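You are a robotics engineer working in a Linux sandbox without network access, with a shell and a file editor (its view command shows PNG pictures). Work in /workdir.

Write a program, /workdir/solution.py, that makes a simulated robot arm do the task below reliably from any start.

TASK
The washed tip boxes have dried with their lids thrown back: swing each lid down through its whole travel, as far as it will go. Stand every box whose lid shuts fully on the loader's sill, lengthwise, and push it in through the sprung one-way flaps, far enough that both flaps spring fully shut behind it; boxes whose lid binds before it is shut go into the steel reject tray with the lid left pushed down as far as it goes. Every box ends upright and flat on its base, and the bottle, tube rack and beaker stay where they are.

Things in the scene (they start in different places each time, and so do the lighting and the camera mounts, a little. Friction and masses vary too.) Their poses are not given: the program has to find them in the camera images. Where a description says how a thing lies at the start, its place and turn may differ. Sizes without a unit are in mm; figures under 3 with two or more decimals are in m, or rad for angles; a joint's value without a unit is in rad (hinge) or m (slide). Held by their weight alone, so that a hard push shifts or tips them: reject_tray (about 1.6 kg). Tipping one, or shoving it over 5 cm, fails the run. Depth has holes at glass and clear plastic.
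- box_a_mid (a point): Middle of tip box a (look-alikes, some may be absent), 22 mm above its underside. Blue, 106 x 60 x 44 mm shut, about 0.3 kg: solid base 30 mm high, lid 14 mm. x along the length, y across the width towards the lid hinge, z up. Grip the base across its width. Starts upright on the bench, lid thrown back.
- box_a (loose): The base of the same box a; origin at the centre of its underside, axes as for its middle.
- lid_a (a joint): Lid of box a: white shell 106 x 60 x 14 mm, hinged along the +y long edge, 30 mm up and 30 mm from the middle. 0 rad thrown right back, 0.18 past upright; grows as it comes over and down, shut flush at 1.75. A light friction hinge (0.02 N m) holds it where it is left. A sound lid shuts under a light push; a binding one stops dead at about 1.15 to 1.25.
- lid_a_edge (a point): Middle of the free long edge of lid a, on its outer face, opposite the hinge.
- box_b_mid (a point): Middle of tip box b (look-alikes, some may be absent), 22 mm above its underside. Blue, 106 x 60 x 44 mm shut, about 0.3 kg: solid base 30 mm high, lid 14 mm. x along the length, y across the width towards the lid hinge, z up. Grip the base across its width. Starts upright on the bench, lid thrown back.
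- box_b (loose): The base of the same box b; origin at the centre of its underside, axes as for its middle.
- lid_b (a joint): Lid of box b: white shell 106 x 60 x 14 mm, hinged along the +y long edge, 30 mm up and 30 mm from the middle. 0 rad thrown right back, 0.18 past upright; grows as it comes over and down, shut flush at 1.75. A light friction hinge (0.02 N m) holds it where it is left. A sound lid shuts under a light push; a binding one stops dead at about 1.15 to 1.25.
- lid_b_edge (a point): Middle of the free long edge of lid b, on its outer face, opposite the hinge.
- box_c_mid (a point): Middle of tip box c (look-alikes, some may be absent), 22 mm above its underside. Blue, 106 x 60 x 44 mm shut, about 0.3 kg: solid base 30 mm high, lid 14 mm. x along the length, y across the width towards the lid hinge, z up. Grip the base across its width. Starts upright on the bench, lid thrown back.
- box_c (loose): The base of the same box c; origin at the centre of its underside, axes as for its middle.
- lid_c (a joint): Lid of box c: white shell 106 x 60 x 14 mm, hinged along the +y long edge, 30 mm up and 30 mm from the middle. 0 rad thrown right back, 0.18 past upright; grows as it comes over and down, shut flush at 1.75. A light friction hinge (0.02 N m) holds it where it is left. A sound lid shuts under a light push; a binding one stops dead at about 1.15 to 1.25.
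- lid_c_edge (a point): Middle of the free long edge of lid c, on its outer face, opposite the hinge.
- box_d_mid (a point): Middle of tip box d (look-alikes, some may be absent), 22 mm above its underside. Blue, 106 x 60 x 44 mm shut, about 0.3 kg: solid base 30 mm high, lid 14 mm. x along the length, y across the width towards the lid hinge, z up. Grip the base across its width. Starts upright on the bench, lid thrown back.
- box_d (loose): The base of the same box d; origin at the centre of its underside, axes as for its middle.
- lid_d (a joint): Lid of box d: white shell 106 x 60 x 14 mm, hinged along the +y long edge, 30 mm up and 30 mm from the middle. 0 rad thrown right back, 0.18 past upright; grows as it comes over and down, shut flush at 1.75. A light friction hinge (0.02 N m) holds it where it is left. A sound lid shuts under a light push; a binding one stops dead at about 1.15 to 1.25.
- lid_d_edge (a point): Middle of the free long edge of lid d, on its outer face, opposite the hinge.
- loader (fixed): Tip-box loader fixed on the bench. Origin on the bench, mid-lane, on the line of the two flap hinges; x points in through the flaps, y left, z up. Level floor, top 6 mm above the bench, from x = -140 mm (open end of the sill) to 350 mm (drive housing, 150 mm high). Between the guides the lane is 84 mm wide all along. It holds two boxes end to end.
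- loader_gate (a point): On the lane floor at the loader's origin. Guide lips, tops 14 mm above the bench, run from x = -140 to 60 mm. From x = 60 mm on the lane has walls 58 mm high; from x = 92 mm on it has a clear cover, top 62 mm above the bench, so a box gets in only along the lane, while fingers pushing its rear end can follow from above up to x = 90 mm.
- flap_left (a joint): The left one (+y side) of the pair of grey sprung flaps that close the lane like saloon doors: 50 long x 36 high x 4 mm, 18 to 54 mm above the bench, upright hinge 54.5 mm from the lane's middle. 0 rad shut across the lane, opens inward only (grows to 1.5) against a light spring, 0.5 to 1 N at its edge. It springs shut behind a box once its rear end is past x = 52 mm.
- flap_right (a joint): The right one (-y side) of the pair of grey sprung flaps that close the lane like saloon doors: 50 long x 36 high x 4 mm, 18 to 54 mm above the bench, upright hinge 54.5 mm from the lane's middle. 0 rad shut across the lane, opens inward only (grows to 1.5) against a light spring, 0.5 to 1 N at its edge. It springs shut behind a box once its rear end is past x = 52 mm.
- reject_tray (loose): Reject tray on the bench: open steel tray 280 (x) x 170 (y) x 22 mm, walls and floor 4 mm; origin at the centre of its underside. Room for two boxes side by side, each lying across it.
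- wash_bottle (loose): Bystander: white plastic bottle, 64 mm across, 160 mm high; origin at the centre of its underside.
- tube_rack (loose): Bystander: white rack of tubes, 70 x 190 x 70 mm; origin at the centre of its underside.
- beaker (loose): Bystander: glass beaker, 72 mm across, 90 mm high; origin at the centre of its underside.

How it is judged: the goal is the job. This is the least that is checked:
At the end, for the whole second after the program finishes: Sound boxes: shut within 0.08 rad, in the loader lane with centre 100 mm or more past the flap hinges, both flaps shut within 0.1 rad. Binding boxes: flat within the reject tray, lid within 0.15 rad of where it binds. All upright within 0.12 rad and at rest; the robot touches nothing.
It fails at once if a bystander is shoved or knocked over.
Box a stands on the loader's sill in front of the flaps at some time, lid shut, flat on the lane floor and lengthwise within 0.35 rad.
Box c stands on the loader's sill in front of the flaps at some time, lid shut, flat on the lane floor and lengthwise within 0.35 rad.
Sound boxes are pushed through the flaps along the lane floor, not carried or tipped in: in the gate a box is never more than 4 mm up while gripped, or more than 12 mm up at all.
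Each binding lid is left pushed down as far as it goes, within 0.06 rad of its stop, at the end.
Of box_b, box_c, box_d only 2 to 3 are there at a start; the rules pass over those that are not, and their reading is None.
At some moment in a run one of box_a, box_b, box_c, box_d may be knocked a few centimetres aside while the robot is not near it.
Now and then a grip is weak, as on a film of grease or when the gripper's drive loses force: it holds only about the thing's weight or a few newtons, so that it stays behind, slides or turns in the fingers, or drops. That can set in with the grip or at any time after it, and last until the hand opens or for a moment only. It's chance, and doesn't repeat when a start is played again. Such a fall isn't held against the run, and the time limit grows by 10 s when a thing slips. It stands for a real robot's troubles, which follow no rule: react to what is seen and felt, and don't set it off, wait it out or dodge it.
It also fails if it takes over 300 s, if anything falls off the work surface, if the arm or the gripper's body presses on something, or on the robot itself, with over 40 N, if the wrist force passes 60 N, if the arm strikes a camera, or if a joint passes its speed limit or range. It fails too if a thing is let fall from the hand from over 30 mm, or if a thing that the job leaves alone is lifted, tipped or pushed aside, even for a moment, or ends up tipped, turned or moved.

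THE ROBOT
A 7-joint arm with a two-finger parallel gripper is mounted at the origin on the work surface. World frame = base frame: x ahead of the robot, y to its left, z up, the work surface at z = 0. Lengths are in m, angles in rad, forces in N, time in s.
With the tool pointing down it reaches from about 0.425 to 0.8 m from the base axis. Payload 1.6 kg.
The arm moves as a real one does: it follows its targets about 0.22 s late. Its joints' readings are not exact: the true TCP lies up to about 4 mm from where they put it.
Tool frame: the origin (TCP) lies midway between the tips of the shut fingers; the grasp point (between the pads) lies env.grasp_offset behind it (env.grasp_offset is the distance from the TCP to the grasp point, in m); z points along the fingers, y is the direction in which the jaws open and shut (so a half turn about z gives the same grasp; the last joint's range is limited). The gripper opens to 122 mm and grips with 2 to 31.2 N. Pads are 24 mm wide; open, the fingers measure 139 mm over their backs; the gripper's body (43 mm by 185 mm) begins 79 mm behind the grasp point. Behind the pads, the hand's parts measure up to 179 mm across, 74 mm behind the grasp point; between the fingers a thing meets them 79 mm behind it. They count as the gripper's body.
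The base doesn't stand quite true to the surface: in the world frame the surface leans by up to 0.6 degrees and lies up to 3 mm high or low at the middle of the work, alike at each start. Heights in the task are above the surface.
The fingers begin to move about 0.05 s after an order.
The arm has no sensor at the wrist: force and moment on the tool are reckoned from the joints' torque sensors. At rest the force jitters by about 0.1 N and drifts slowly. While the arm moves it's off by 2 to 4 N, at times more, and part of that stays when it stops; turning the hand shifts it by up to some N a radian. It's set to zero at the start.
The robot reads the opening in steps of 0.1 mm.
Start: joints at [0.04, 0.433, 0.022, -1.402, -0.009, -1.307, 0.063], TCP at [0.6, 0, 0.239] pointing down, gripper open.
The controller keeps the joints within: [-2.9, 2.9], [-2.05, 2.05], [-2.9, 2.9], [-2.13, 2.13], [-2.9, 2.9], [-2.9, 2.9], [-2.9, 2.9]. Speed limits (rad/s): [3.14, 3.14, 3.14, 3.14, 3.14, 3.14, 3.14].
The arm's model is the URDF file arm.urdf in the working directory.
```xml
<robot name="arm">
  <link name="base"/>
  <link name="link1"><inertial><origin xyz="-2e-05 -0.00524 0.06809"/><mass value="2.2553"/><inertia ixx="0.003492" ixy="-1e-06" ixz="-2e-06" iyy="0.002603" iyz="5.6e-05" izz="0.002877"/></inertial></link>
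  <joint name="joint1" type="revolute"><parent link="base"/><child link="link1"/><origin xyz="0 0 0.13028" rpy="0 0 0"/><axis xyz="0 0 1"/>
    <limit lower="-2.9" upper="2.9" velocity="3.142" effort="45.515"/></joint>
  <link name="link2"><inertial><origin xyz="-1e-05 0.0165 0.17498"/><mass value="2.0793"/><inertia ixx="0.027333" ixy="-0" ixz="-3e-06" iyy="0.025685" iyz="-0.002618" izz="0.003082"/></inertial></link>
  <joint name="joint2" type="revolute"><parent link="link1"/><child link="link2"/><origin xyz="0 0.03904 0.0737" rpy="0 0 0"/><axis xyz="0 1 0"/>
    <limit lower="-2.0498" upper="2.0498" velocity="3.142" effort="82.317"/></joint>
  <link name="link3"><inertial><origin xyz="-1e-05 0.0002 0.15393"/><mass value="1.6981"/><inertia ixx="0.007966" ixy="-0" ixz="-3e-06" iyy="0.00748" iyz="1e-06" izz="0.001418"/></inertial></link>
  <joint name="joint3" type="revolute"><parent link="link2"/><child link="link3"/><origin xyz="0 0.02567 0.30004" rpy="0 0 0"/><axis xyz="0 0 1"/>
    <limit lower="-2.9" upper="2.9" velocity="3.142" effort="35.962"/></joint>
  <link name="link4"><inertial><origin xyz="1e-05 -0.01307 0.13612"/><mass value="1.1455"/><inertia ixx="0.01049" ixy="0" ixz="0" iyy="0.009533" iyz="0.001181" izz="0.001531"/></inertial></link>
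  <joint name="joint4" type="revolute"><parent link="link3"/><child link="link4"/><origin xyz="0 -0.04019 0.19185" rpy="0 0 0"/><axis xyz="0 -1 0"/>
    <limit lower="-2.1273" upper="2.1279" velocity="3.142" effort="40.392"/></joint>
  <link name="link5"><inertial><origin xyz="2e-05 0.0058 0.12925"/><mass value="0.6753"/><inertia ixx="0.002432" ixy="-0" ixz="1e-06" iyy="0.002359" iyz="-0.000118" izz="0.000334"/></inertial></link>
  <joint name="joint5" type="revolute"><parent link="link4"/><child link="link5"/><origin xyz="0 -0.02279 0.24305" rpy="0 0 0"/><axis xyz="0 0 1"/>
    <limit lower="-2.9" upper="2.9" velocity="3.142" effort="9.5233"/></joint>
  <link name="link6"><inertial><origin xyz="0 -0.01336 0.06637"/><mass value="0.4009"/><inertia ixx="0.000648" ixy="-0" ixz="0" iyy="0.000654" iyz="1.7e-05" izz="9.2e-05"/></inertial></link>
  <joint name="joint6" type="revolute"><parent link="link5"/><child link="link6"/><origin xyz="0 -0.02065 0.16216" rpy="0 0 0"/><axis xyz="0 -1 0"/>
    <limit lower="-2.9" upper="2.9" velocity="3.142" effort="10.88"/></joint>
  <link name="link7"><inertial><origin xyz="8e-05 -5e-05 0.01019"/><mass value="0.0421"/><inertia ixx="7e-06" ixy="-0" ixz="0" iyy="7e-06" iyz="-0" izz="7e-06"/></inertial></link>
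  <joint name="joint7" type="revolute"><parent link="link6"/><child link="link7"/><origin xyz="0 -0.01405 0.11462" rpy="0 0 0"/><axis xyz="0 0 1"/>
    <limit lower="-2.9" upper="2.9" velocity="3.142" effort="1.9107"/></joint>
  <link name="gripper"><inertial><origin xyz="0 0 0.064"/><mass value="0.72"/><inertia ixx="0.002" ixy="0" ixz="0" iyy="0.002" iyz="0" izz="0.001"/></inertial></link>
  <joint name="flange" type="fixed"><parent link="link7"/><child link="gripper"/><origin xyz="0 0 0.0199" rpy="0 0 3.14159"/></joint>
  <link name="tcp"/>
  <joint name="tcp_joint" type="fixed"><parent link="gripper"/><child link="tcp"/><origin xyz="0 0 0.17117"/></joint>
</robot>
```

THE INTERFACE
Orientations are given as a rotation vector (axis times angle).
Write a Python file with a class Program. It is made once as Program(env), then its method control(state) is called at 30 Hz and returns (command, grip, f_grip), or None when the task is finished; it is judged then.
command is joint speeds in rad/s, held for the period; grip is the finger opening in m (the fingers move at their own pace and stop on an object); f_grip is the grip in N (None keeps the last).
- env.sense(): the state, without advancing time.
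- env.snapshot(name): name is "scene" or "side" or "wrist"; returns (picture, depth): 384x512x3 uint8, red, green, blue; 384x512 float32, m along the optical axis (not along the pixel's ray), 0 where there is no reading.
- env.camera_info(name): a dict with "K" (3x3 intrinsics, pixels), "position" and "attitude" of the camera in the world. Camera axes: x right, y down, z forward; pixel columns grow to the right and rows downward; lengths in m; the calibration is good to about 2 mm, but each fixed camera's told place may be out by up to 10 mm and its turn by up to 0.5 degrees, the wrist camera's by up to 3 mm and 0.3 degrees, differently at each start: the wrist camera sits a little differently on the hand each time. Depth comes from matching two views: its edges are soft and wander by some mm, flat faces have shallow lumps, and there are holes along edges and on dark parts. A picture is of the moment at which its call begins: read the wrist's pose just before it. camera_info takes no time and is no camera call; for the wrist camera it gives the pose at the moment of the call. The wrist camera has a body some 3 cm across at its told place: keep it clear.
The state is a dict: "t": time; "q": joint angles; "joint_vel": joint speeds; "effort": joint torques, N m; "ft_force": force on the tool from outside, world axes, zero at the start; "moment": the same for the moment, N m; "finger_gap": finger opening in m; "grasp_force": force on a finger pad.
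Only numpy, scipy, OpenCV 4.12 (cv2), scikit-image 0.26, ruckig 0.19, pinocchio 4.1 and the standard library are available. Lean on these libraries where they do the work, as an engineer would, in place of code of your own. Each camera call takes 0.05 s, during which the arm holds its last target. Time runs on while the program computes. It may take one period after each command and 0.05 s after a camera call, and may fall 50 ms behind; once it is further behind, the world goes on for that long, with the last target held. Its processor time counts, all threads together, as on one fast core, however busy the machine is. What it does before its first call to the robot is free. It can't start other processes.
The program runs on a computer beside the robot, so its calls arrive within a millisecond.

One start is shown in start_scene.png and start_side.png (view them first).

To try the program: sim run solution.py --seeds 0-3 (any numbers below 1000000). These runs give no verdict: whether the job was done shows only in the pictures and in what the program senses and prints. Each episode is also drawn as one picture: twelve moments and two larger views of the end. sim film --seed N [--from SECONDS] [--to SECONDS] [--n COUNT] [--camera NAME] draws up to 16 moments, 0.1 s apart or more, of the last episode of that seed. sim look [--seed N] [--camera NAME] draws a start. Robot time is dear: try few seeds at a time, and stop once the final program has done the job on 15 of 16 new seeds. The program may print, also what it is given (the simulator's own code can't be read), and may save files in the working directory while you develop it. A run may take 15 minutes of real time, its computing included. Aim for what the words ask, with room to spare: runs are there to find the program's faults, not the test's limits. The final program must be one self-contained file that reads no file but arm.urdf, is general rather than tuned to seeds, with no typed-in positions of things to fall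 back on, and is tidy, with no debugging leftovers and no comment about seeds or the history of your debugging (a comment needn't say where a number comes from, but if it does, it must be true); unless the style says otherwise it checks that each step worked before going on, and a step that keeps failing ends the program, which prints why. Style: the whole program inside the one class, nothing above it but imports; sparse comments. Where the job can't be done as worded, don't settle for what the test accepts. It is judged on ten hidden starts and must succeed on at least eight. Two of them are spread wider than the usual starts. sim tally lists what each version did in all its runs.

View /workdir/start_scene.png

View /workdir/start_side.png

```bash
cd /workdir; ls -la; sim --help; cat arm.urdf | head -50; nproc; python --version
```

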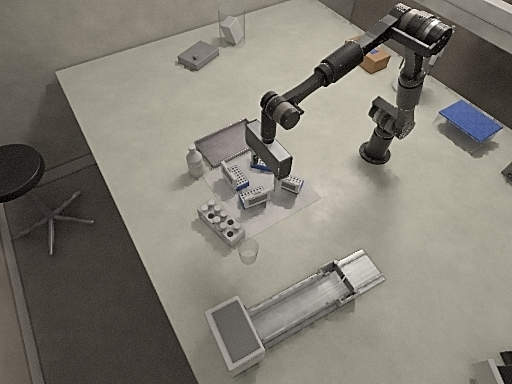

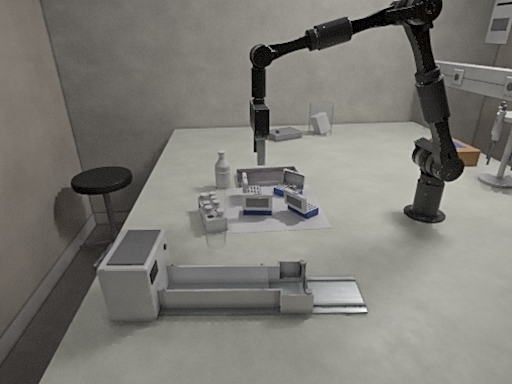

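```text
total 556
drwxr-xr-x  3 agent agent   4096 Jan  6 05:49 .
drwxr-xr-x 23 root  root    4096 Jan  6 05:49 ..
-rw-r--r--  1 agent agent   3451 Jan  1  1970 arm.urdf
drwxr-xr-x  2 agent agent   4096 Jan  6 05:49 pics
-rw-r--r--  1 agent agent 297990 Jan  1  1970 start_scene.png
-rw-r--r--  1 agent agent 253952 Jan  1  1970 start_side.png
usage: sim [-h] {run,look,film,tally} ...

positional arguments:
  {run,look,film,tally}

options:
  -h, --help            show this help message and exit
<robot name="arm">
  <link name="base"/>
  <link name="link1"><inertial><origin xyz="-2e-05 -0.00524 0.06809"/><mass value="2.2553"/><inertia ixx="0.003492" ixy="-1e-06" ixz="-2e-06" iyy="0.002603" iyz="5.6e-05" izz="0.002877"/></inertial></link>
  <joint name="joint1" type="revolute"><parent link="base"/><child link="link1"/><origin xyz="0 0 0.13028" rpy="0 0 0"/><axis xyz="0 0 1"/>
    <limit lower="-2.9" upper="2.9" velocity="3.142" effort="45.515"/></joint>
  <link name="link2"><inertial><origin xyz="-1e-05 0.0165 0.17498"/><mass value="2.0793"/><inertia ixx="0.027333" ixy="-0" ixz="-3e-06" iyy="0.025685" iyz="-0.002618" izz="0.003082"/></inertial></link>
  <joint name="joint2" type="revolute"><parent link="link1"/><child link="link2"/><origin xyz="0 0.03904 0.0737" rpy="0 0 0"/><axis xyz="0 1 0"/>
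    <limit lower="-2.0498" upper="2.0498" velocity="3.142" effort="82.317"/></joint>
  <link name="link3"><inertial><origin xyz="-1e-05 0.0002 0.15393"/><mass value="1.6981"/><inertia ixx="0.007966" ixy="-0" ixz="-3e-06" iyy="0.00748" iyz="1e-06" izz="0.001418"/></inertial></link>
  <joint name="joint3" type="revolute"><parent link="link2"/><child link="link3"/><origin xyz="0 0.02567 0.30004" rpy="0 0 0"/><axis xyz="0 0 1"/>
    <limit lower="-2.9" upper="2.9" velocity="3.142" effort="35.962"/></joint>
  <link name="link4"><inertial><origin xyz="1e-05 -0.01307 0.13612"/><mass value="1.1455"/><inertia ixx="0.01049" ixy="0" ixz="0" iyy="0.009533" iyz="0.001181" izz="0.001531"/></inertial></link>
  <joint name="joint4" type="revolute"><parent link="link3"/><child link="link4"/><origin xyz="0 -0.04019 0.19185" rpy="0 0 0"/><axis xyz="0 -1 0"/>
    <limit lower="-2.1273" upper="2.1279" velocity="3.142" effort="40.392"/></joint>
  <link name="link5"><inertial><origin xyz="2e-05 0.0058 0.12925"/><mass value="0.6753"/><inertia ixx="0.002432" ixy="-0" ixz="1e-06" iyy="0.002359" iyz="-0.000118" izz="0.000334"/></inertial></link>
  <joint name="joint5" type="revolute"><parent link="link4"/><child link="link5"/><origin xyz="0 -0.02279 0.24305" rpy="0 0 0"/><axis xyz="0 0 1"/>
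    <limit lower="-2.9" upper="2.9" velocity="3.142" effort="9.5233"/></joint>
  <link name="link6"><inertial><origin xyz="0 -0.01336 0.06637"/><mass value="0.4009"/><inertia ixx="0.000648" ixy="-0" ixz="0" iyy="0.000654" iyz="1.7e-05" izz="9.2e-05"/></inertial></link>
  <joint name="joint6" type="revolute"><parent link="link5"/><child link="link6"/><origin xyz="0 -0.02065 0.16216" rpy="0 0 0"/><axis xyz="0 -1 0"/>
    <limit lower="-2.9" upper="2.9" velocity="3.142" effort="10.88"/></joint>
  <link name="link7"><inertial><origin xyz="8e-05 -5e-05 0.01019"/><mass value="0.0421"/><inertia ixx="7e-06" ixy="-0" ixz="0" iyy="7e-06" iyz="-0" izz="7e-06"/></inertial></link>
  <joint name="joint7" type="revolute"><parent link="link6"/><child link="link7"/><origin xyz="0 -0.01405 0.11462" rpy="0 0 0"/><axis xyz="0 0 1"/>
    <limit lower="-2.9" upper="2.9" velocity="3.142" effort="1.9107"/></joint>
  <link name="gripper"><inertial><origin xyz="0 0 0.064"/><mass value="0.72"/><inertia ixx="0.002" ixy="0" ixz="0" iyy="0.002" iyz="0" izz="0.001"/></inertial></link>
  <joint name="flange" type="fixed"><parent link="link7"/><child link="gripper"/><origin xyz="0 0 0.0199" rpy="0 0 3.14159"/></joint>
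  <link name="tcp"/>
  <joint name="tcp_joint" type="fixed"><parent link="gripper"/><child link="tcp"/><origin xyz="0 0 0.17117"/></joint>
</robot>4
Python 3.13.15
```

```bash
cd /workdir; for c in run look film tally; do sim $c --help; done; ls pics; python -c "import matplotlib; print(matplotlib.__version__)"; pip list 2>/dev/null
```

```bash
cd /workdir; for s in 1 2 3; do sim look --seed $s; done; sim look --seed 1 --camera wrist; ls pics
```

```text
usage: sim run [-h] [--seeds SEEDS] [--film] program

positional arguments:
  program

options:
  -h, --help     show this help message and exit
  --seeds SEEDS
  --film
usage: sim look [-h] [--seed SEED] [--camera CAMERA]

options:
  -h, --help       show this help message and exit
  --seed SEED
  --camera CAMERA
usage: sim film [-h] [--seed SEED] [--from START] [--to STOP] [--n N]
                [--camera CAMERA]

options:
  -h, --help       show this help message and exit
  --seed SEED
  --from START
  --to STOP
  --n N
  --camera CAMERA
usage: sim tally [-h] [program]

positional arguments:
  program

options:
  -h, --help  show this help message and exit
Traceback (most recent call last):
  File "<string>", line 1, in <module>
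    import matplotlib; print(matplotlib.__version__)
    ^^^^^^^^^^^^^^^^^
ModuleNotFoundError: No module named 'matplotlib'
```

```text
picture: /workdir/pics/look_1.png
picture: /workdir/pics/look_2.png
picture: /workdir/pics/look_3.png
picture: /workdir/pics/look_4.png
look_1.png
look_2.png
look_3.png
look_4.png
```

View /workdir/pics/look_1.png

View /workdir/pics/look_2.png

View /workdir/pics/look_3.png

View /workdir/pics/look_4.png

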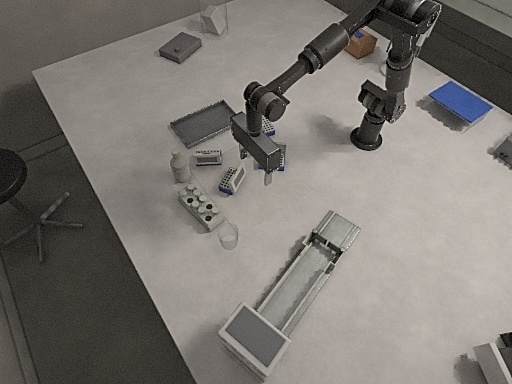

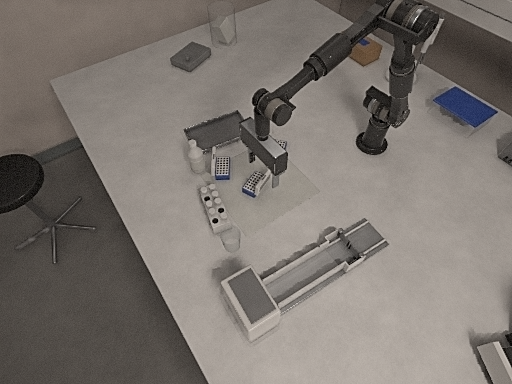

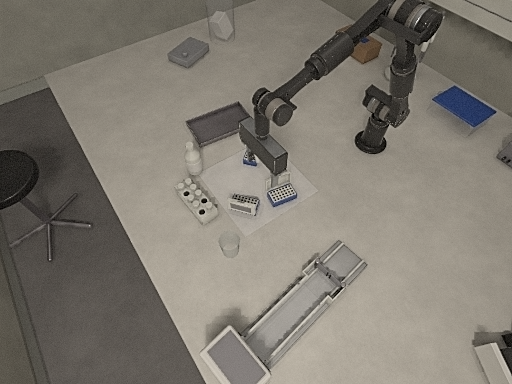

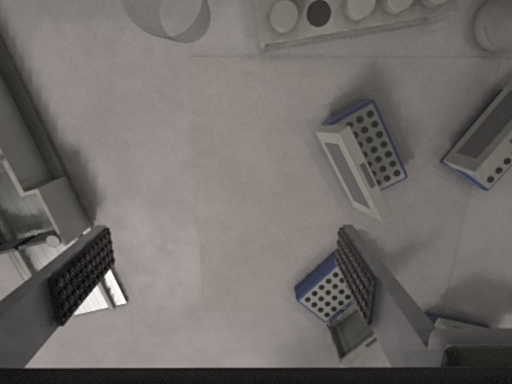

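```bash
mkdir -p /workdir/dev/data; cd /workdir; cat > dev/probe0.py <<'E'
import numpy as np, pickle, pinocchio as pin
class Program:
    def __init__(s, env):
        s.env=env
        print('go',env.grasp_offset, [a for a in dir(env) if not a.startswith('_')])
        st=env.sense(); print(st)
        m=pin.buildModelFromUrdf('arm.urdf'); d=m.createData()
        pin.framesForwardKinematics(m,d,np.array(st['q'])); T=d.oMf[m.getFrameId('tcp')]; print(T)
        out={}
        for n in ['scene','side','wrist']:
            ci=env.camera_info(n); print(n,ci)
            out[n]=(ci,)+tuple(env.snapshot(n))
        ci=out['wrist'][0]
        print(T.inverse()*pin.SE3(pin.exp3(np.array(ci['attitude'])),np.array(ci['position'])))
        pickle.dump(out,open('dev/data/p0.pkl','wb'))
    def control(s,st): return None
E
sim run dev/probe0.py --seeds 1
```

```text
seed 1: ran (1.45 s)
  peaks (forces smoothed over 0.04 s; joint_speed as a share of its limit): {'wrist_N': 0.16, 'joint_speed': 0.0}
  printed:
    go 0.0115 ['Unreachable', 'camera_info', 'grasp_offset', 'sense', 'snapshot']
    {'t': 0.0, 'q': array([ 0.03638542,  0.43320038,  0.0258351 , -1.40951791, -0.00593578,
           -1.30361481,  0.06288636]), 'joint_vel': array([-0.00567728, -0.00269448,  0.00078408,  0.00179319, -0.00185562,
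           -0.00178649, -0.00062226]), 'effort': array([-3.05235385e-02, -2.60844298e+01, -1.01442900e+00,  7.84958846e+00,
           -3.71326647e-01, -1.15318296e-02,  1.81228918e-02]), 'ft_force': array([0., 0., 0.]), 'moment': array([ 0.00276805, -0.00633318,  0.00187374]), 'grasp_force': 0.0, 'finger_gap': 0.12189399999999999}
      R =
       0.999987 -0.00145525 -0.00490657
    -0.00143153   -0.999987  0.00483394
    -0.00491354 -0.00482685   -0.999976
      p =    0.597956 0.000677788    0.235112
    
    scene {'K': array([[318.02847536,   0.        , 254.65801988],
           [  0.        , 318.02847536, 194.63903069],
           [  0.        ,   0.        ,   1.        ]]), 'position': array([0.96061247, 0.5067732 , 1.04252528]), 'attitude': array([-0.87482257, -2.727016  ,  0.80081912])}
    side {'K': array([[334.37047579,   0.        , 255.06325904],
           [  0.        , 334.37047579, 192.13730908],
           [  0.        ,   0.        ,   1.        ]]), 'position': array([0.70491399, 1.01539821, 0.58417758]), 'attitude': array([-0.16247973, -2.62764755,  1.64969955])}
    wrist {'K': array([[302.49458296,   0.        , 253.97796402],
           [  0.        , 302.49458296, 185.15788703],
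           [  0.        ,   0.        ,   1.        ]]), 'position': array([ 0.67521634, -0.01541405,  0.38585701]), 'attitude': array([ 2.06493658, -2.06464047, -0.31238064])}
      R =
    0.000857144   -0.958122    -0.28636
              1 0.000866851 9.28726e-05
    0.000159248    -0.28636    0.958122
      p = 0.0765417 0.0152516 -0.151198
1 run
```

```bash
cd /workdir; cat > dev/probe1.py <<'E'
import numpy as np, pickle, pinocchio as pin, time, os
class Program:
    def __init__(s, env):
        s.env=env
        s.m=pin.buildModelFromUrdf('arm.urdf'); s.d=s.m.createData(); s.f=s.m.getFrameId('tcp')
        s.st=env.sense(); s.q=np.array(s.st['q']); s.grip=0.122; s.g=s.main(); s.out=[]; s.log=[]
    def fk(s,q):
        pin.framesForwardKinematics(s.m,s.d,q); return s.d.oMf[s.f].copy()
    def ik(s,p,q):
        R=pin.rpy.rpyToMatrix(np.pi,0,p[3]); q=q.copy()
        for i in range(5):
            T=s.fk(q); e=np.r_[p[:3]-T.translation,pin.log3(R@T.rotation.T)]
            J=pin.computeFrameJacobian(s.m,s.d,q,s.f,pin.LOCAL_WORLD_ALIGNED)
            J=np.vstack([J,np.eye(7)[2]]); e=np.r_[e,-0.02*q[2]]
            q+=np.linalg.solve(J.T@J+1e-6*np.eye(7),J.T@e)
        return q
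    def step(s,q):
        v=(q-s.q)*30; s.q=q; yield v
    def move(s,p,T):
        p=np.array(p,float);p0=s.p
        n=int(T*30)
        for i in range(1,n+1):
            u=i/n; u=u**3*(10-15*u+6*u*u)
            s.p=p0+(p-p0)*u
            yield from s.step(s.ik(s.p,s.q))
        for i in range(20): yield np.zeros(7)
        print(p,np.round(s.fk(s.st['q']).translation,4),np.round(s.st['q']-s.q,4),np.round(s.q,2),np.round(s.st['ft_force'],2))
    def snap(s,n):
        ci=s.env.camera_info(n); q=s.env.sense()['q']; s.out.append((n,ci,q)+tuple(s.env.snapshot(n)))
    def main(s):
        s.p=np.r_[s.fk(s.q).translation,0]
        for n in ['scene','side','wrist']: s.snap(n)
        for p in [(0.62,-0.08,0.33,0),(0.52,-0.27,0.33,-0.4),(0.62,-0.05,0.2,0),(0.58,0.15,0.33,0.2),(0.5,0.33,0.33,0.5),(0.47,0.33,0.17,0.5)]:
            yield from s.move(p,1.5); s.snap('wrist')
            if p[1]==-0.27 or p[3]==0.5 and p[2]>0.3: s.snap('scene'); s.snap('side')
        s.grip=0
        for i in range(45): yield np.zeros(7)
        s.snap('wrist'); s.snap('side')
        pickle.dump((s.out,s.log),open('dev/data/p1_%d.pkl'%(int(abs(s.out[0][1]['position'][0])*1e6)),'wb'))
        print(int(abs(s.out[0][1]['position'][0])*1e6))
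    def control(s,st):
        s.st=st; s.log.append((st,s.q.copy()))
        v=next(s.g,None)
        return None if v is None else (v,s.grip,20)
E
sim run dev/probe1.py --seeds 0-3
```

```text
seed 0: ran (16.55 s)
  peaks (forces smoothed over 0.04 s; joint_speed as a share of its limit): {'wrist_N': 1.32, 'joint_speed': 0.15}
  printed:
    [ 0.62 -0.08  0.33  0.  ] [ 0.6211 -0.0806  0.3334] [ 0.0043 -0.     -0.0042  0.0076 -0.0035 -0.0032 -0.0002] [-0.08  0.46  0.   -1.13 -0.   -1.55 -0.08] [ 0.26  2.07 -2.21]
    [ 0.52 -0.27  0.33 -0.4 ] [ 0.5212 -0.2708  0.3335] [ 0.0047 -0.0002 -0.0041  0.0077 -0.0032 -0.003  -0.0003] [-0.42  0.38  0.   -1.26 -0.   -1.51 -0.02] [ 1.24  0.36 -1.26]
    [ 0.62 -0.05  0.2   0.  ] [ 0.6209 -0.0537  0.2025] [-0.001  -0.0002 -0.0035  0.0054 -0.0039 -0.0033 -0.0002] [-0.03  0.5   0.   -1.39 -0.   -1.25 -0.03] [-0.61  1.81 -1.41]
    [0.58 0.15 0.33 0.2 ] [0.582  0.1471 0.3334] [-0.0001 -0.0001 -0.0044  0.0075 -0.0038 -0.0032 -0.0002] [ 0.31  0.4   0.   -1.22 -0.   -1.52  0.11] [-3.23 -0.88 -0.33]
    [0.5  0.33 0.33 0.5 ] [0.5027 0.3282 0.3334] [-0.0006 -0.0001 -0.0035  0.0076 -0.0032 -0.0035 -0.0002] [ 0.64  0.4   0.   -1.22 -0.   -1.52  0.14] [-4.65  0.19 -1.21]
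    [0.47 0.33 0.17 0.5 ] [0.4726 0.3308 0.1733] [ 0.004  -0.0003 -0.0043  0.0078 -0.0036 -0.0032 -0.0002] [ 0.67  0.44 -0.   -1.58  0.   -1.13  0.17] [-2.74 -0.24  0.75]
    955809
seed 1: ran (16.55 s)
  peaks (forces smoothed over 0.04 s; joint_speed as a share of its limit): {'wrist_N': 1.32, 'joint_speed': 0.15}
  printed:
    [ 0.62 -0.08  0.33  0.  ] [ 0.6211 -0.0806  0.3335] [ 0.0043 -0.0001 -0.0042  0.0077 -0.0035 -0.0033 -0.0002] [-0.08  0.46  0.   -1.13 -0.   -1.55 -0.08] [0.04 1.26 0.49]
    [ 0.52 -0.27  0.33 -0.4 ] [ 0.5211 -0.2708  0.3335] [ 0.0047 -0.0002 -0.0041  0.0077 -0.0032 -0.0033 -0.0002] [-0.42  0.38  0.   -1.26 -0.   -1.51 -0.02] [-0.94  2.54 -1.39]
    [ 0.62 -0.05  0.2   0.  ] [ 0.6209 -0.0537  0.2025] [-0.0009 -0.0002 -0.0035  0.0054 -0.0039 -0.0034 -0.0002] [-0.03  0.5   0.   -1.39 -0.   -1.25 -0.03] [-0.92  2.6   0.17]
    [0.58 0.15 0.33 0.2 ] [0.5821 0.147  0.3334] [-0.0002 -0.     -0.0044  0.0076 -0.0038 -0.0032 -0.0002] [ 0.31  0.4   0.   -1.22 -0.   -1.52  0.11] [0.32 1.33 0.32]
    [0.5  0.33 0.33 0.5 ] [0.503  0.3277 0.3334] [-0.0012 -0.0001 -0.0036  0.0077 -0.0036 -0.0035  0.0001] [ 0.64  0.4   0.   -1.22 -0.   -1.52  0.14] [ 2.96  1.91 -0.18]
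    [0.47 0.33 0.17 0.5 ] [0.4727 0.3306 0.1733] [ 0.0038 -0.0003 -0.0043  0.0078 -0.0039 -0.0033 -0.0002] [ 0.67  0.44 -0.   -1.58  0.   -1.13  0.17] [1.95 2.45 1.76]
    960612
seed 2: ran (16.55 s)
  peaks (forces smoothed over 0.04 s; joint_speed as a share of its limit): {'wrist_N': 1.32, 'joint_speed': 0.15}
  printed:
    [ 0.62 -0.08  0.33  0.  ] [ 0.6211 -0.0806  0.3335] [ 0.0042 -0.0002 -0.0042  0.0076 -0.0034 -0.0033 -0.0002] [-0.08  0.46  0.   -1.13 -0.   -1.55 -0.08] [-0.41 -0.93 -0.88]
    [ 0.52 -0.27  0.33 -0.4 ] [ 0.5211 -0.2708  0.3335] [ 0.0046 -0.0002 -0.0041  0.0077 -0.0032 -0.0033 -0.0002] [-0.42  0.38  0.   -1.26 -0.   -1.51 -0.02] [ 0.89 -0.43  2.34]
    [ 0.62 -0.05  0.2   0.  ] [ 0.6209 -0.0536  0.2025] [-0.0009 -0.0002 -0.0035  0.0054 -0.0038 -0.0034 -0.0002] [-0.03  0.5   0.   -1.39 -0.   -1.25 -0.03] [ 1.32 -1.21 -0.17]
    [0.58 0.15 0.33 0.2 ] [0.5821 0.147  0.3334] [-0.0002 -0.0001 -0.0044  0.0075 -0.0038 -0.0032 -0.0002] [ 0.31  0.4   0.   -1.22 -0.   -1.52  0.11] [ 0.96 -1.27 -1.01]
    [0.5  0.33 0.33 0.5 ] [0.5032 0.3273 0.3335] [-0.0016 -0.0001 -0.0038  0.0076 -0.0038 -0.0036  0.0002] [ 0.64  0.4   0.   -1.22 -0.   -1.52  0.14] [ 0.7  -0.59  0.59]
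    [0.47 0.33 0.17 0.5 ] [0.4725 0.331  0.1733] [ 0.004  -0.0003 -0.0037  0.0078 -0.0039 -0.0033 -0.0002] [ 0.67  0.44 -0.   -1.58  0.   -1.13  0.17] [-0.39 -1.19  1.04]
    973956
seed 3: ran (16.55 s)
  peaks (forces smoothed over 0.04 s; joint_speed as a share of its limit): {'wrist_N': 1.32, 'joint_speed': 0.15}
  printed:
    [ 0.62 -0.08  0.33  0.  ] [ 0.6211 -0.0806  0.3335] [ 0.0043 -0.0001 -0.0042  0.0076 -0.0035 -0.0033 -0.0002] [-0.08  0.46  0.   -1.13 -0.   -1.55 -0.08] [-1.53 -1.14 -2.82]
    [ 0.52 -0.27  0.33 -0.4 ] [ 0.5211 -0.2708  0.3335] [ 0.0046 -0.0002 -0.004   0.0077 -0.0033 -0.0033 -0.0003] [-0.42  0.38  0.   -1.26 -0.   -1.51 -0.02] [-1.05  0.33 -1.78]
    [ 0.62 -0.05  0.2   0.  ] [ 0.6209 -0.0537  0.2025] [-0.001  -0.0002 -0.0035  0.0054 -0.0039 -0.0034 -0.0002] [-0.03  0.5   0.   -1.39 -0.   -1.25 -0.03] [-0.57  0.61  0.37]
    [0.58 0.15 0.33 0.2 ] [0.5821 0.147  0.3334] [-0.0002 -0.0001 -0.0044  0.0075 -0.0039 -0.0032 -0.0002] [ 0.31  0.4   0.   -1.22 -0.   -1.52  0.11] [-0.55  0.12 -3.25]
    [0.5  0.33 0.33 0.5 ] [0.5033 0.3272 0.3335] [-0.0018 -0.0002 -0.0038  0.0077 -0.0041 -0.0035  0.0001] [ 0.64  0.4   0.   -1.22 -0.   -1.52  0.14] [-1.13 -1.02 -2.51]
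    [0.47 0.33 0.17 0.5 ] [0.4725 0.331  0.1733] [ 0.004  -0.0003 -0.0037  0.0078 -0.004  -0.0033 -0.0002] [ 0.67  0.44 -0.   -1.58  0.   -1.13  0.17] [-1.21  0.1  -2.32]
    974471
seed 0 drawn, picture: /workdir/pics/film_5_0.png
seed 1 drawn, picture: /workdir/pics/film_5_1.png
seed 2 drawn, picture: /workdir/pics/film_5_2.png
seed 3 drawn, picture: /workdir/pics/film_5_3.png
4 run
```

```bash
cd /workdir; cat > dev/view1.py <<'E'
import pickle,sys,cv2,numpy as np
from scipy.spatial.transform import Rotation as Rot
def cloud(ci,d):
    K=ci['K']; v,u=np.indices(d.shape)
    P=np.stack([(u-K[0,2])/K[0,0]*d,(v-K[1,2])/K[1,1]*d,d],-1)
    return P@Rot.from_rotvec(ci['attitude']).as_matrix().T+ci['position']
if __name__=='__main__':
  out,log=pickle.load(open(sys.argv[1],'rb'))
  ims=[]
  for n,ci,q,im,d in out:
    if n!='wrist':continue
    P=cloud(ci,d); h=cv2.applyColorMap(np.clip((P[...,2]+0.01)/0.11*255,0,255).astype(np.uint8),cv2.COLORMAP_TURBO); h[d==0]=0
    ims.append(np.hstack([im[...,::-1],h]))
  cv2.imwrite('dev/v.png',np.vstack([np.hstack(ims[i:i+2]) for i in range(0,8,2)]))
E
python dev/view1.py dev/data/p1_955809.pkl
```

View /workdir/dev/v.png

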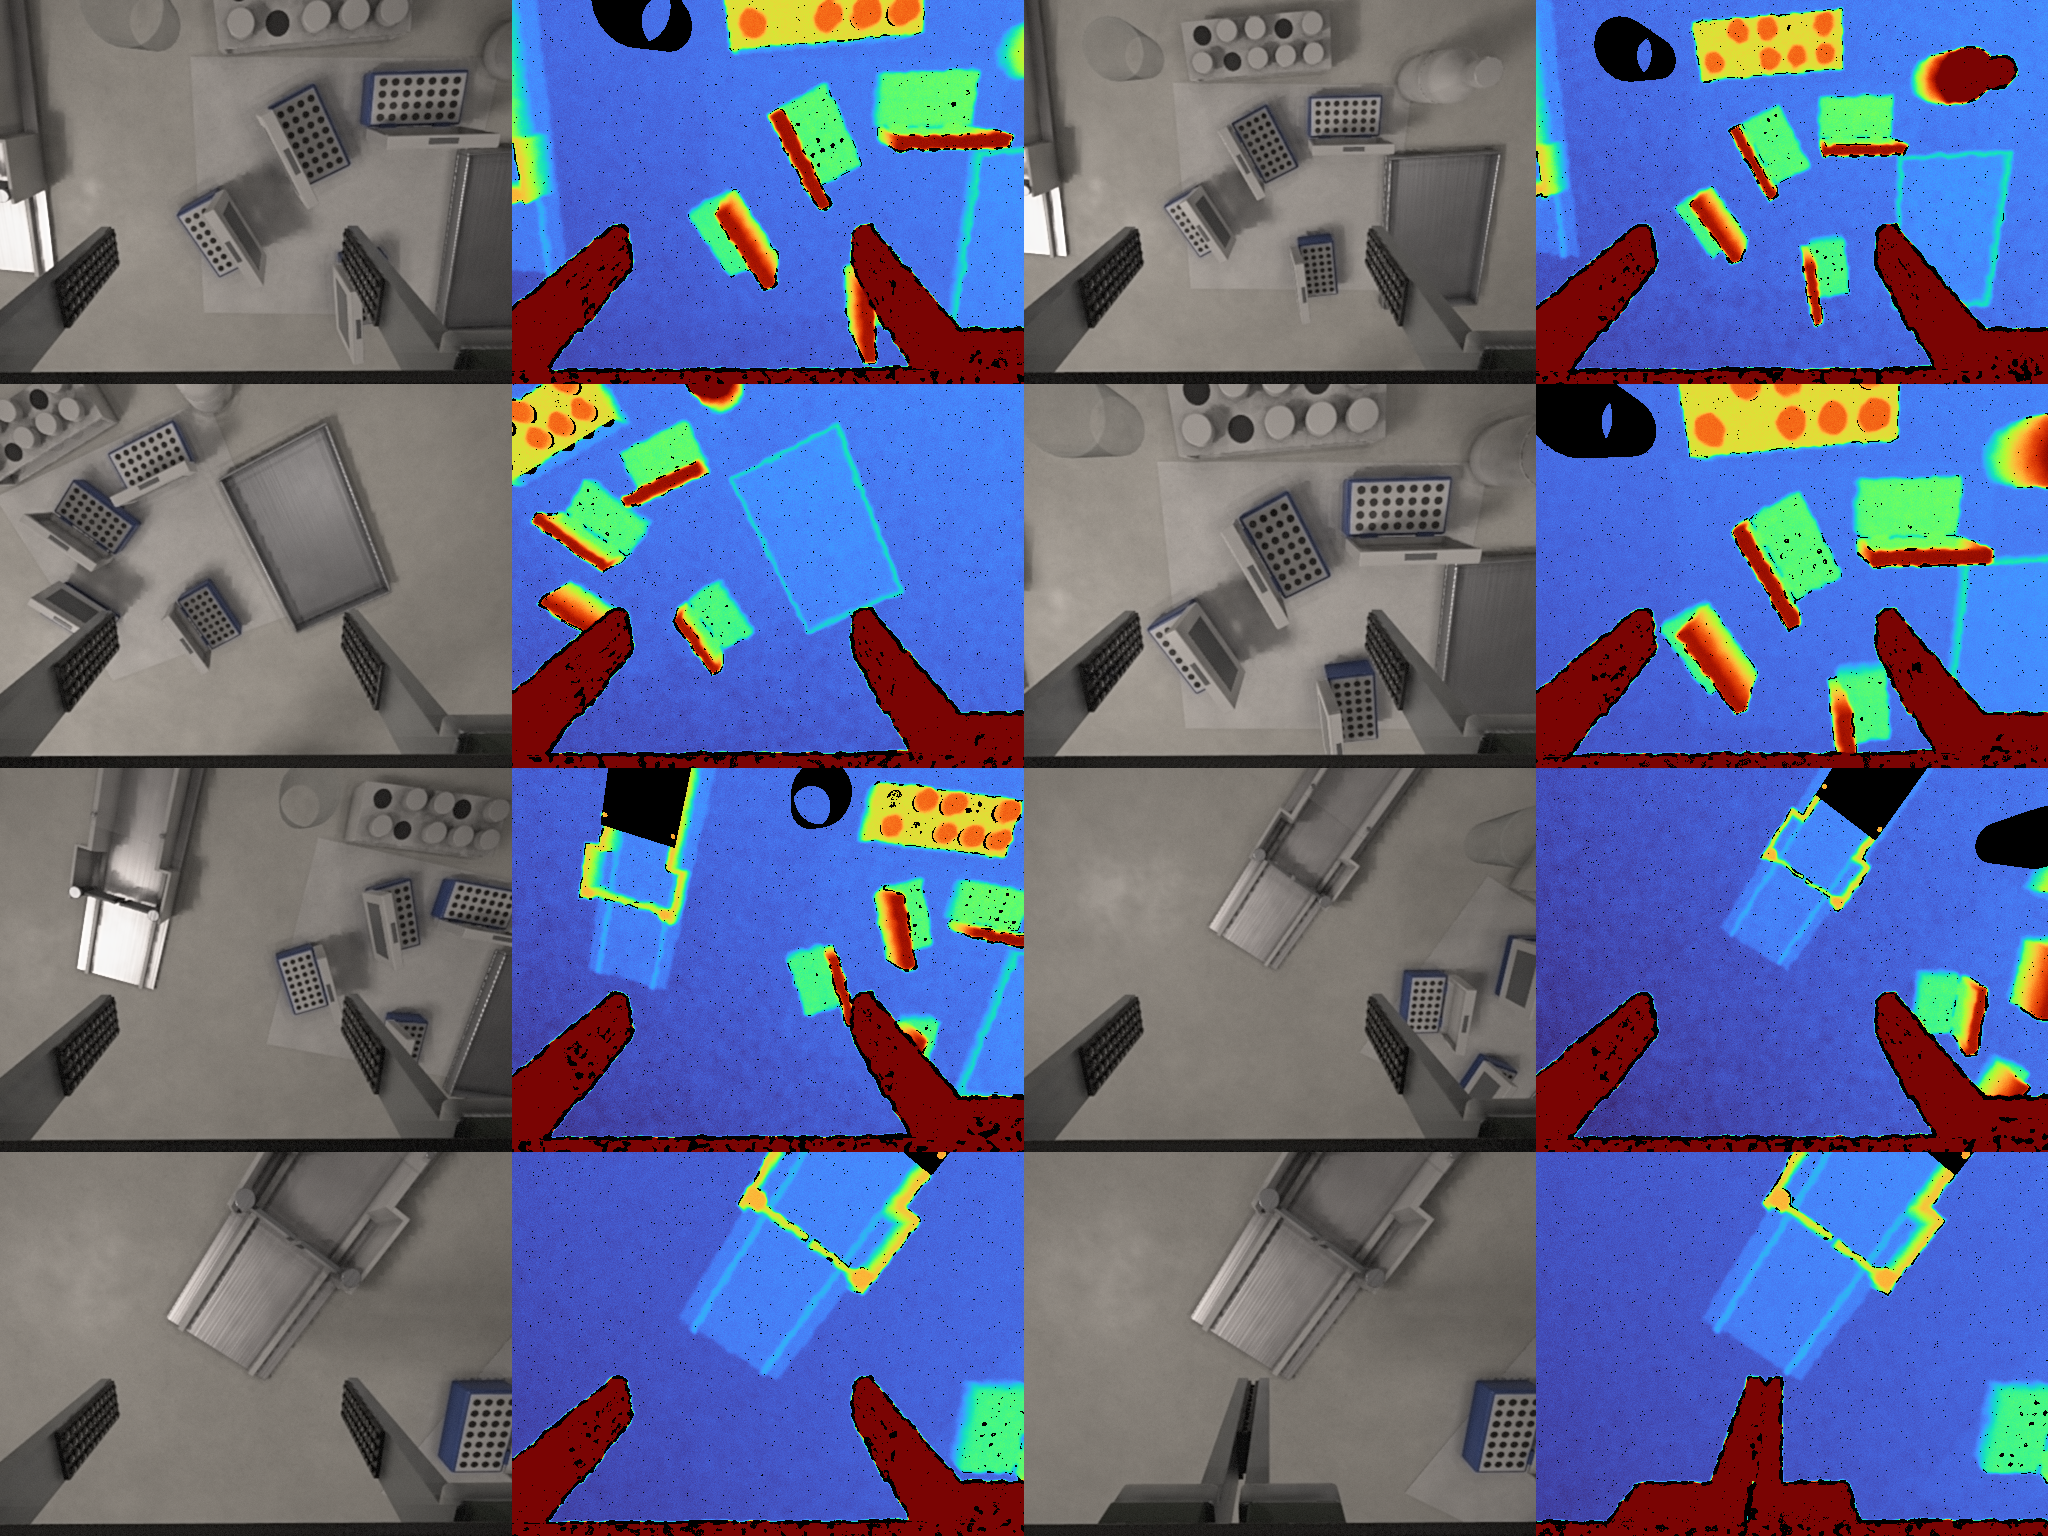

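```bash
cd /workdir; cat > dev/view2.py <<'E'
import pickle,sys,cv2,numpy as np,glob
from view1 import cloud
def hmap(views,res=0.002,x0=0.2,x1=1.05,y0=-0.55,y1=0.65):
    H=np.full((int((x1-x0)/res),int((y1-y0)/res)),-1.)
    for n,ci,q,im,d in views:
        P=cloud(ci,d); ok=(d>0.2 if n=='wrist' else d>0)&(P[...,2]<0.2)
        P=P[ok]; i=((x1-P[:,0])/res).astype(int); j=((y1-P[:,1])/res).astype(int)
        k=(i>=0)&(j>=0)&(i<H.shape[0])&(j<H.shape[1]); np.maximum.at(H,(i[k],j[k]),P[k,2])
    h=cv2.applyColorMap(np.clip((H+0.01)/0.11*255,0,255).astype(np.uint8),cv2.COLORMAP_TURBO); h[H==-1]=0
    for x in np.arange(0.2,1.05,0.1): h[min(int((x1-x)/res),len(h)-1),::4]=255; cv2.putText(h,'%.1f'%x,(0,int((x1-x)/res)),0,0.4,(255,255,255))
    for y in np.arange(-0.5,0.65,0.1): h[::4,int((y1-y)/res)]=255;cv2.putText(h,'%.1f'%y,(int((y1-y)/res),10),0,0.4,(255,255,255))
    return h
if __name__=='__main__':
  rows=[]
  for f in sorted(glob.glob('dev/data/p1_*')):
    out,log=pickle.load(open(f,'rb'))
    rows.append(np.hstack([hmap([v for v in out if v[0]=='wrist']),hmap([v for v in out if v[0]=='scene'][1:]),hmap([v for v in out if v[0]=='side'][1:3])]))
  cv2.imwrite('dev/v.png',np.vstack(rows))
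E
python dev/view2.py
```

View /workdir/dev/v.png

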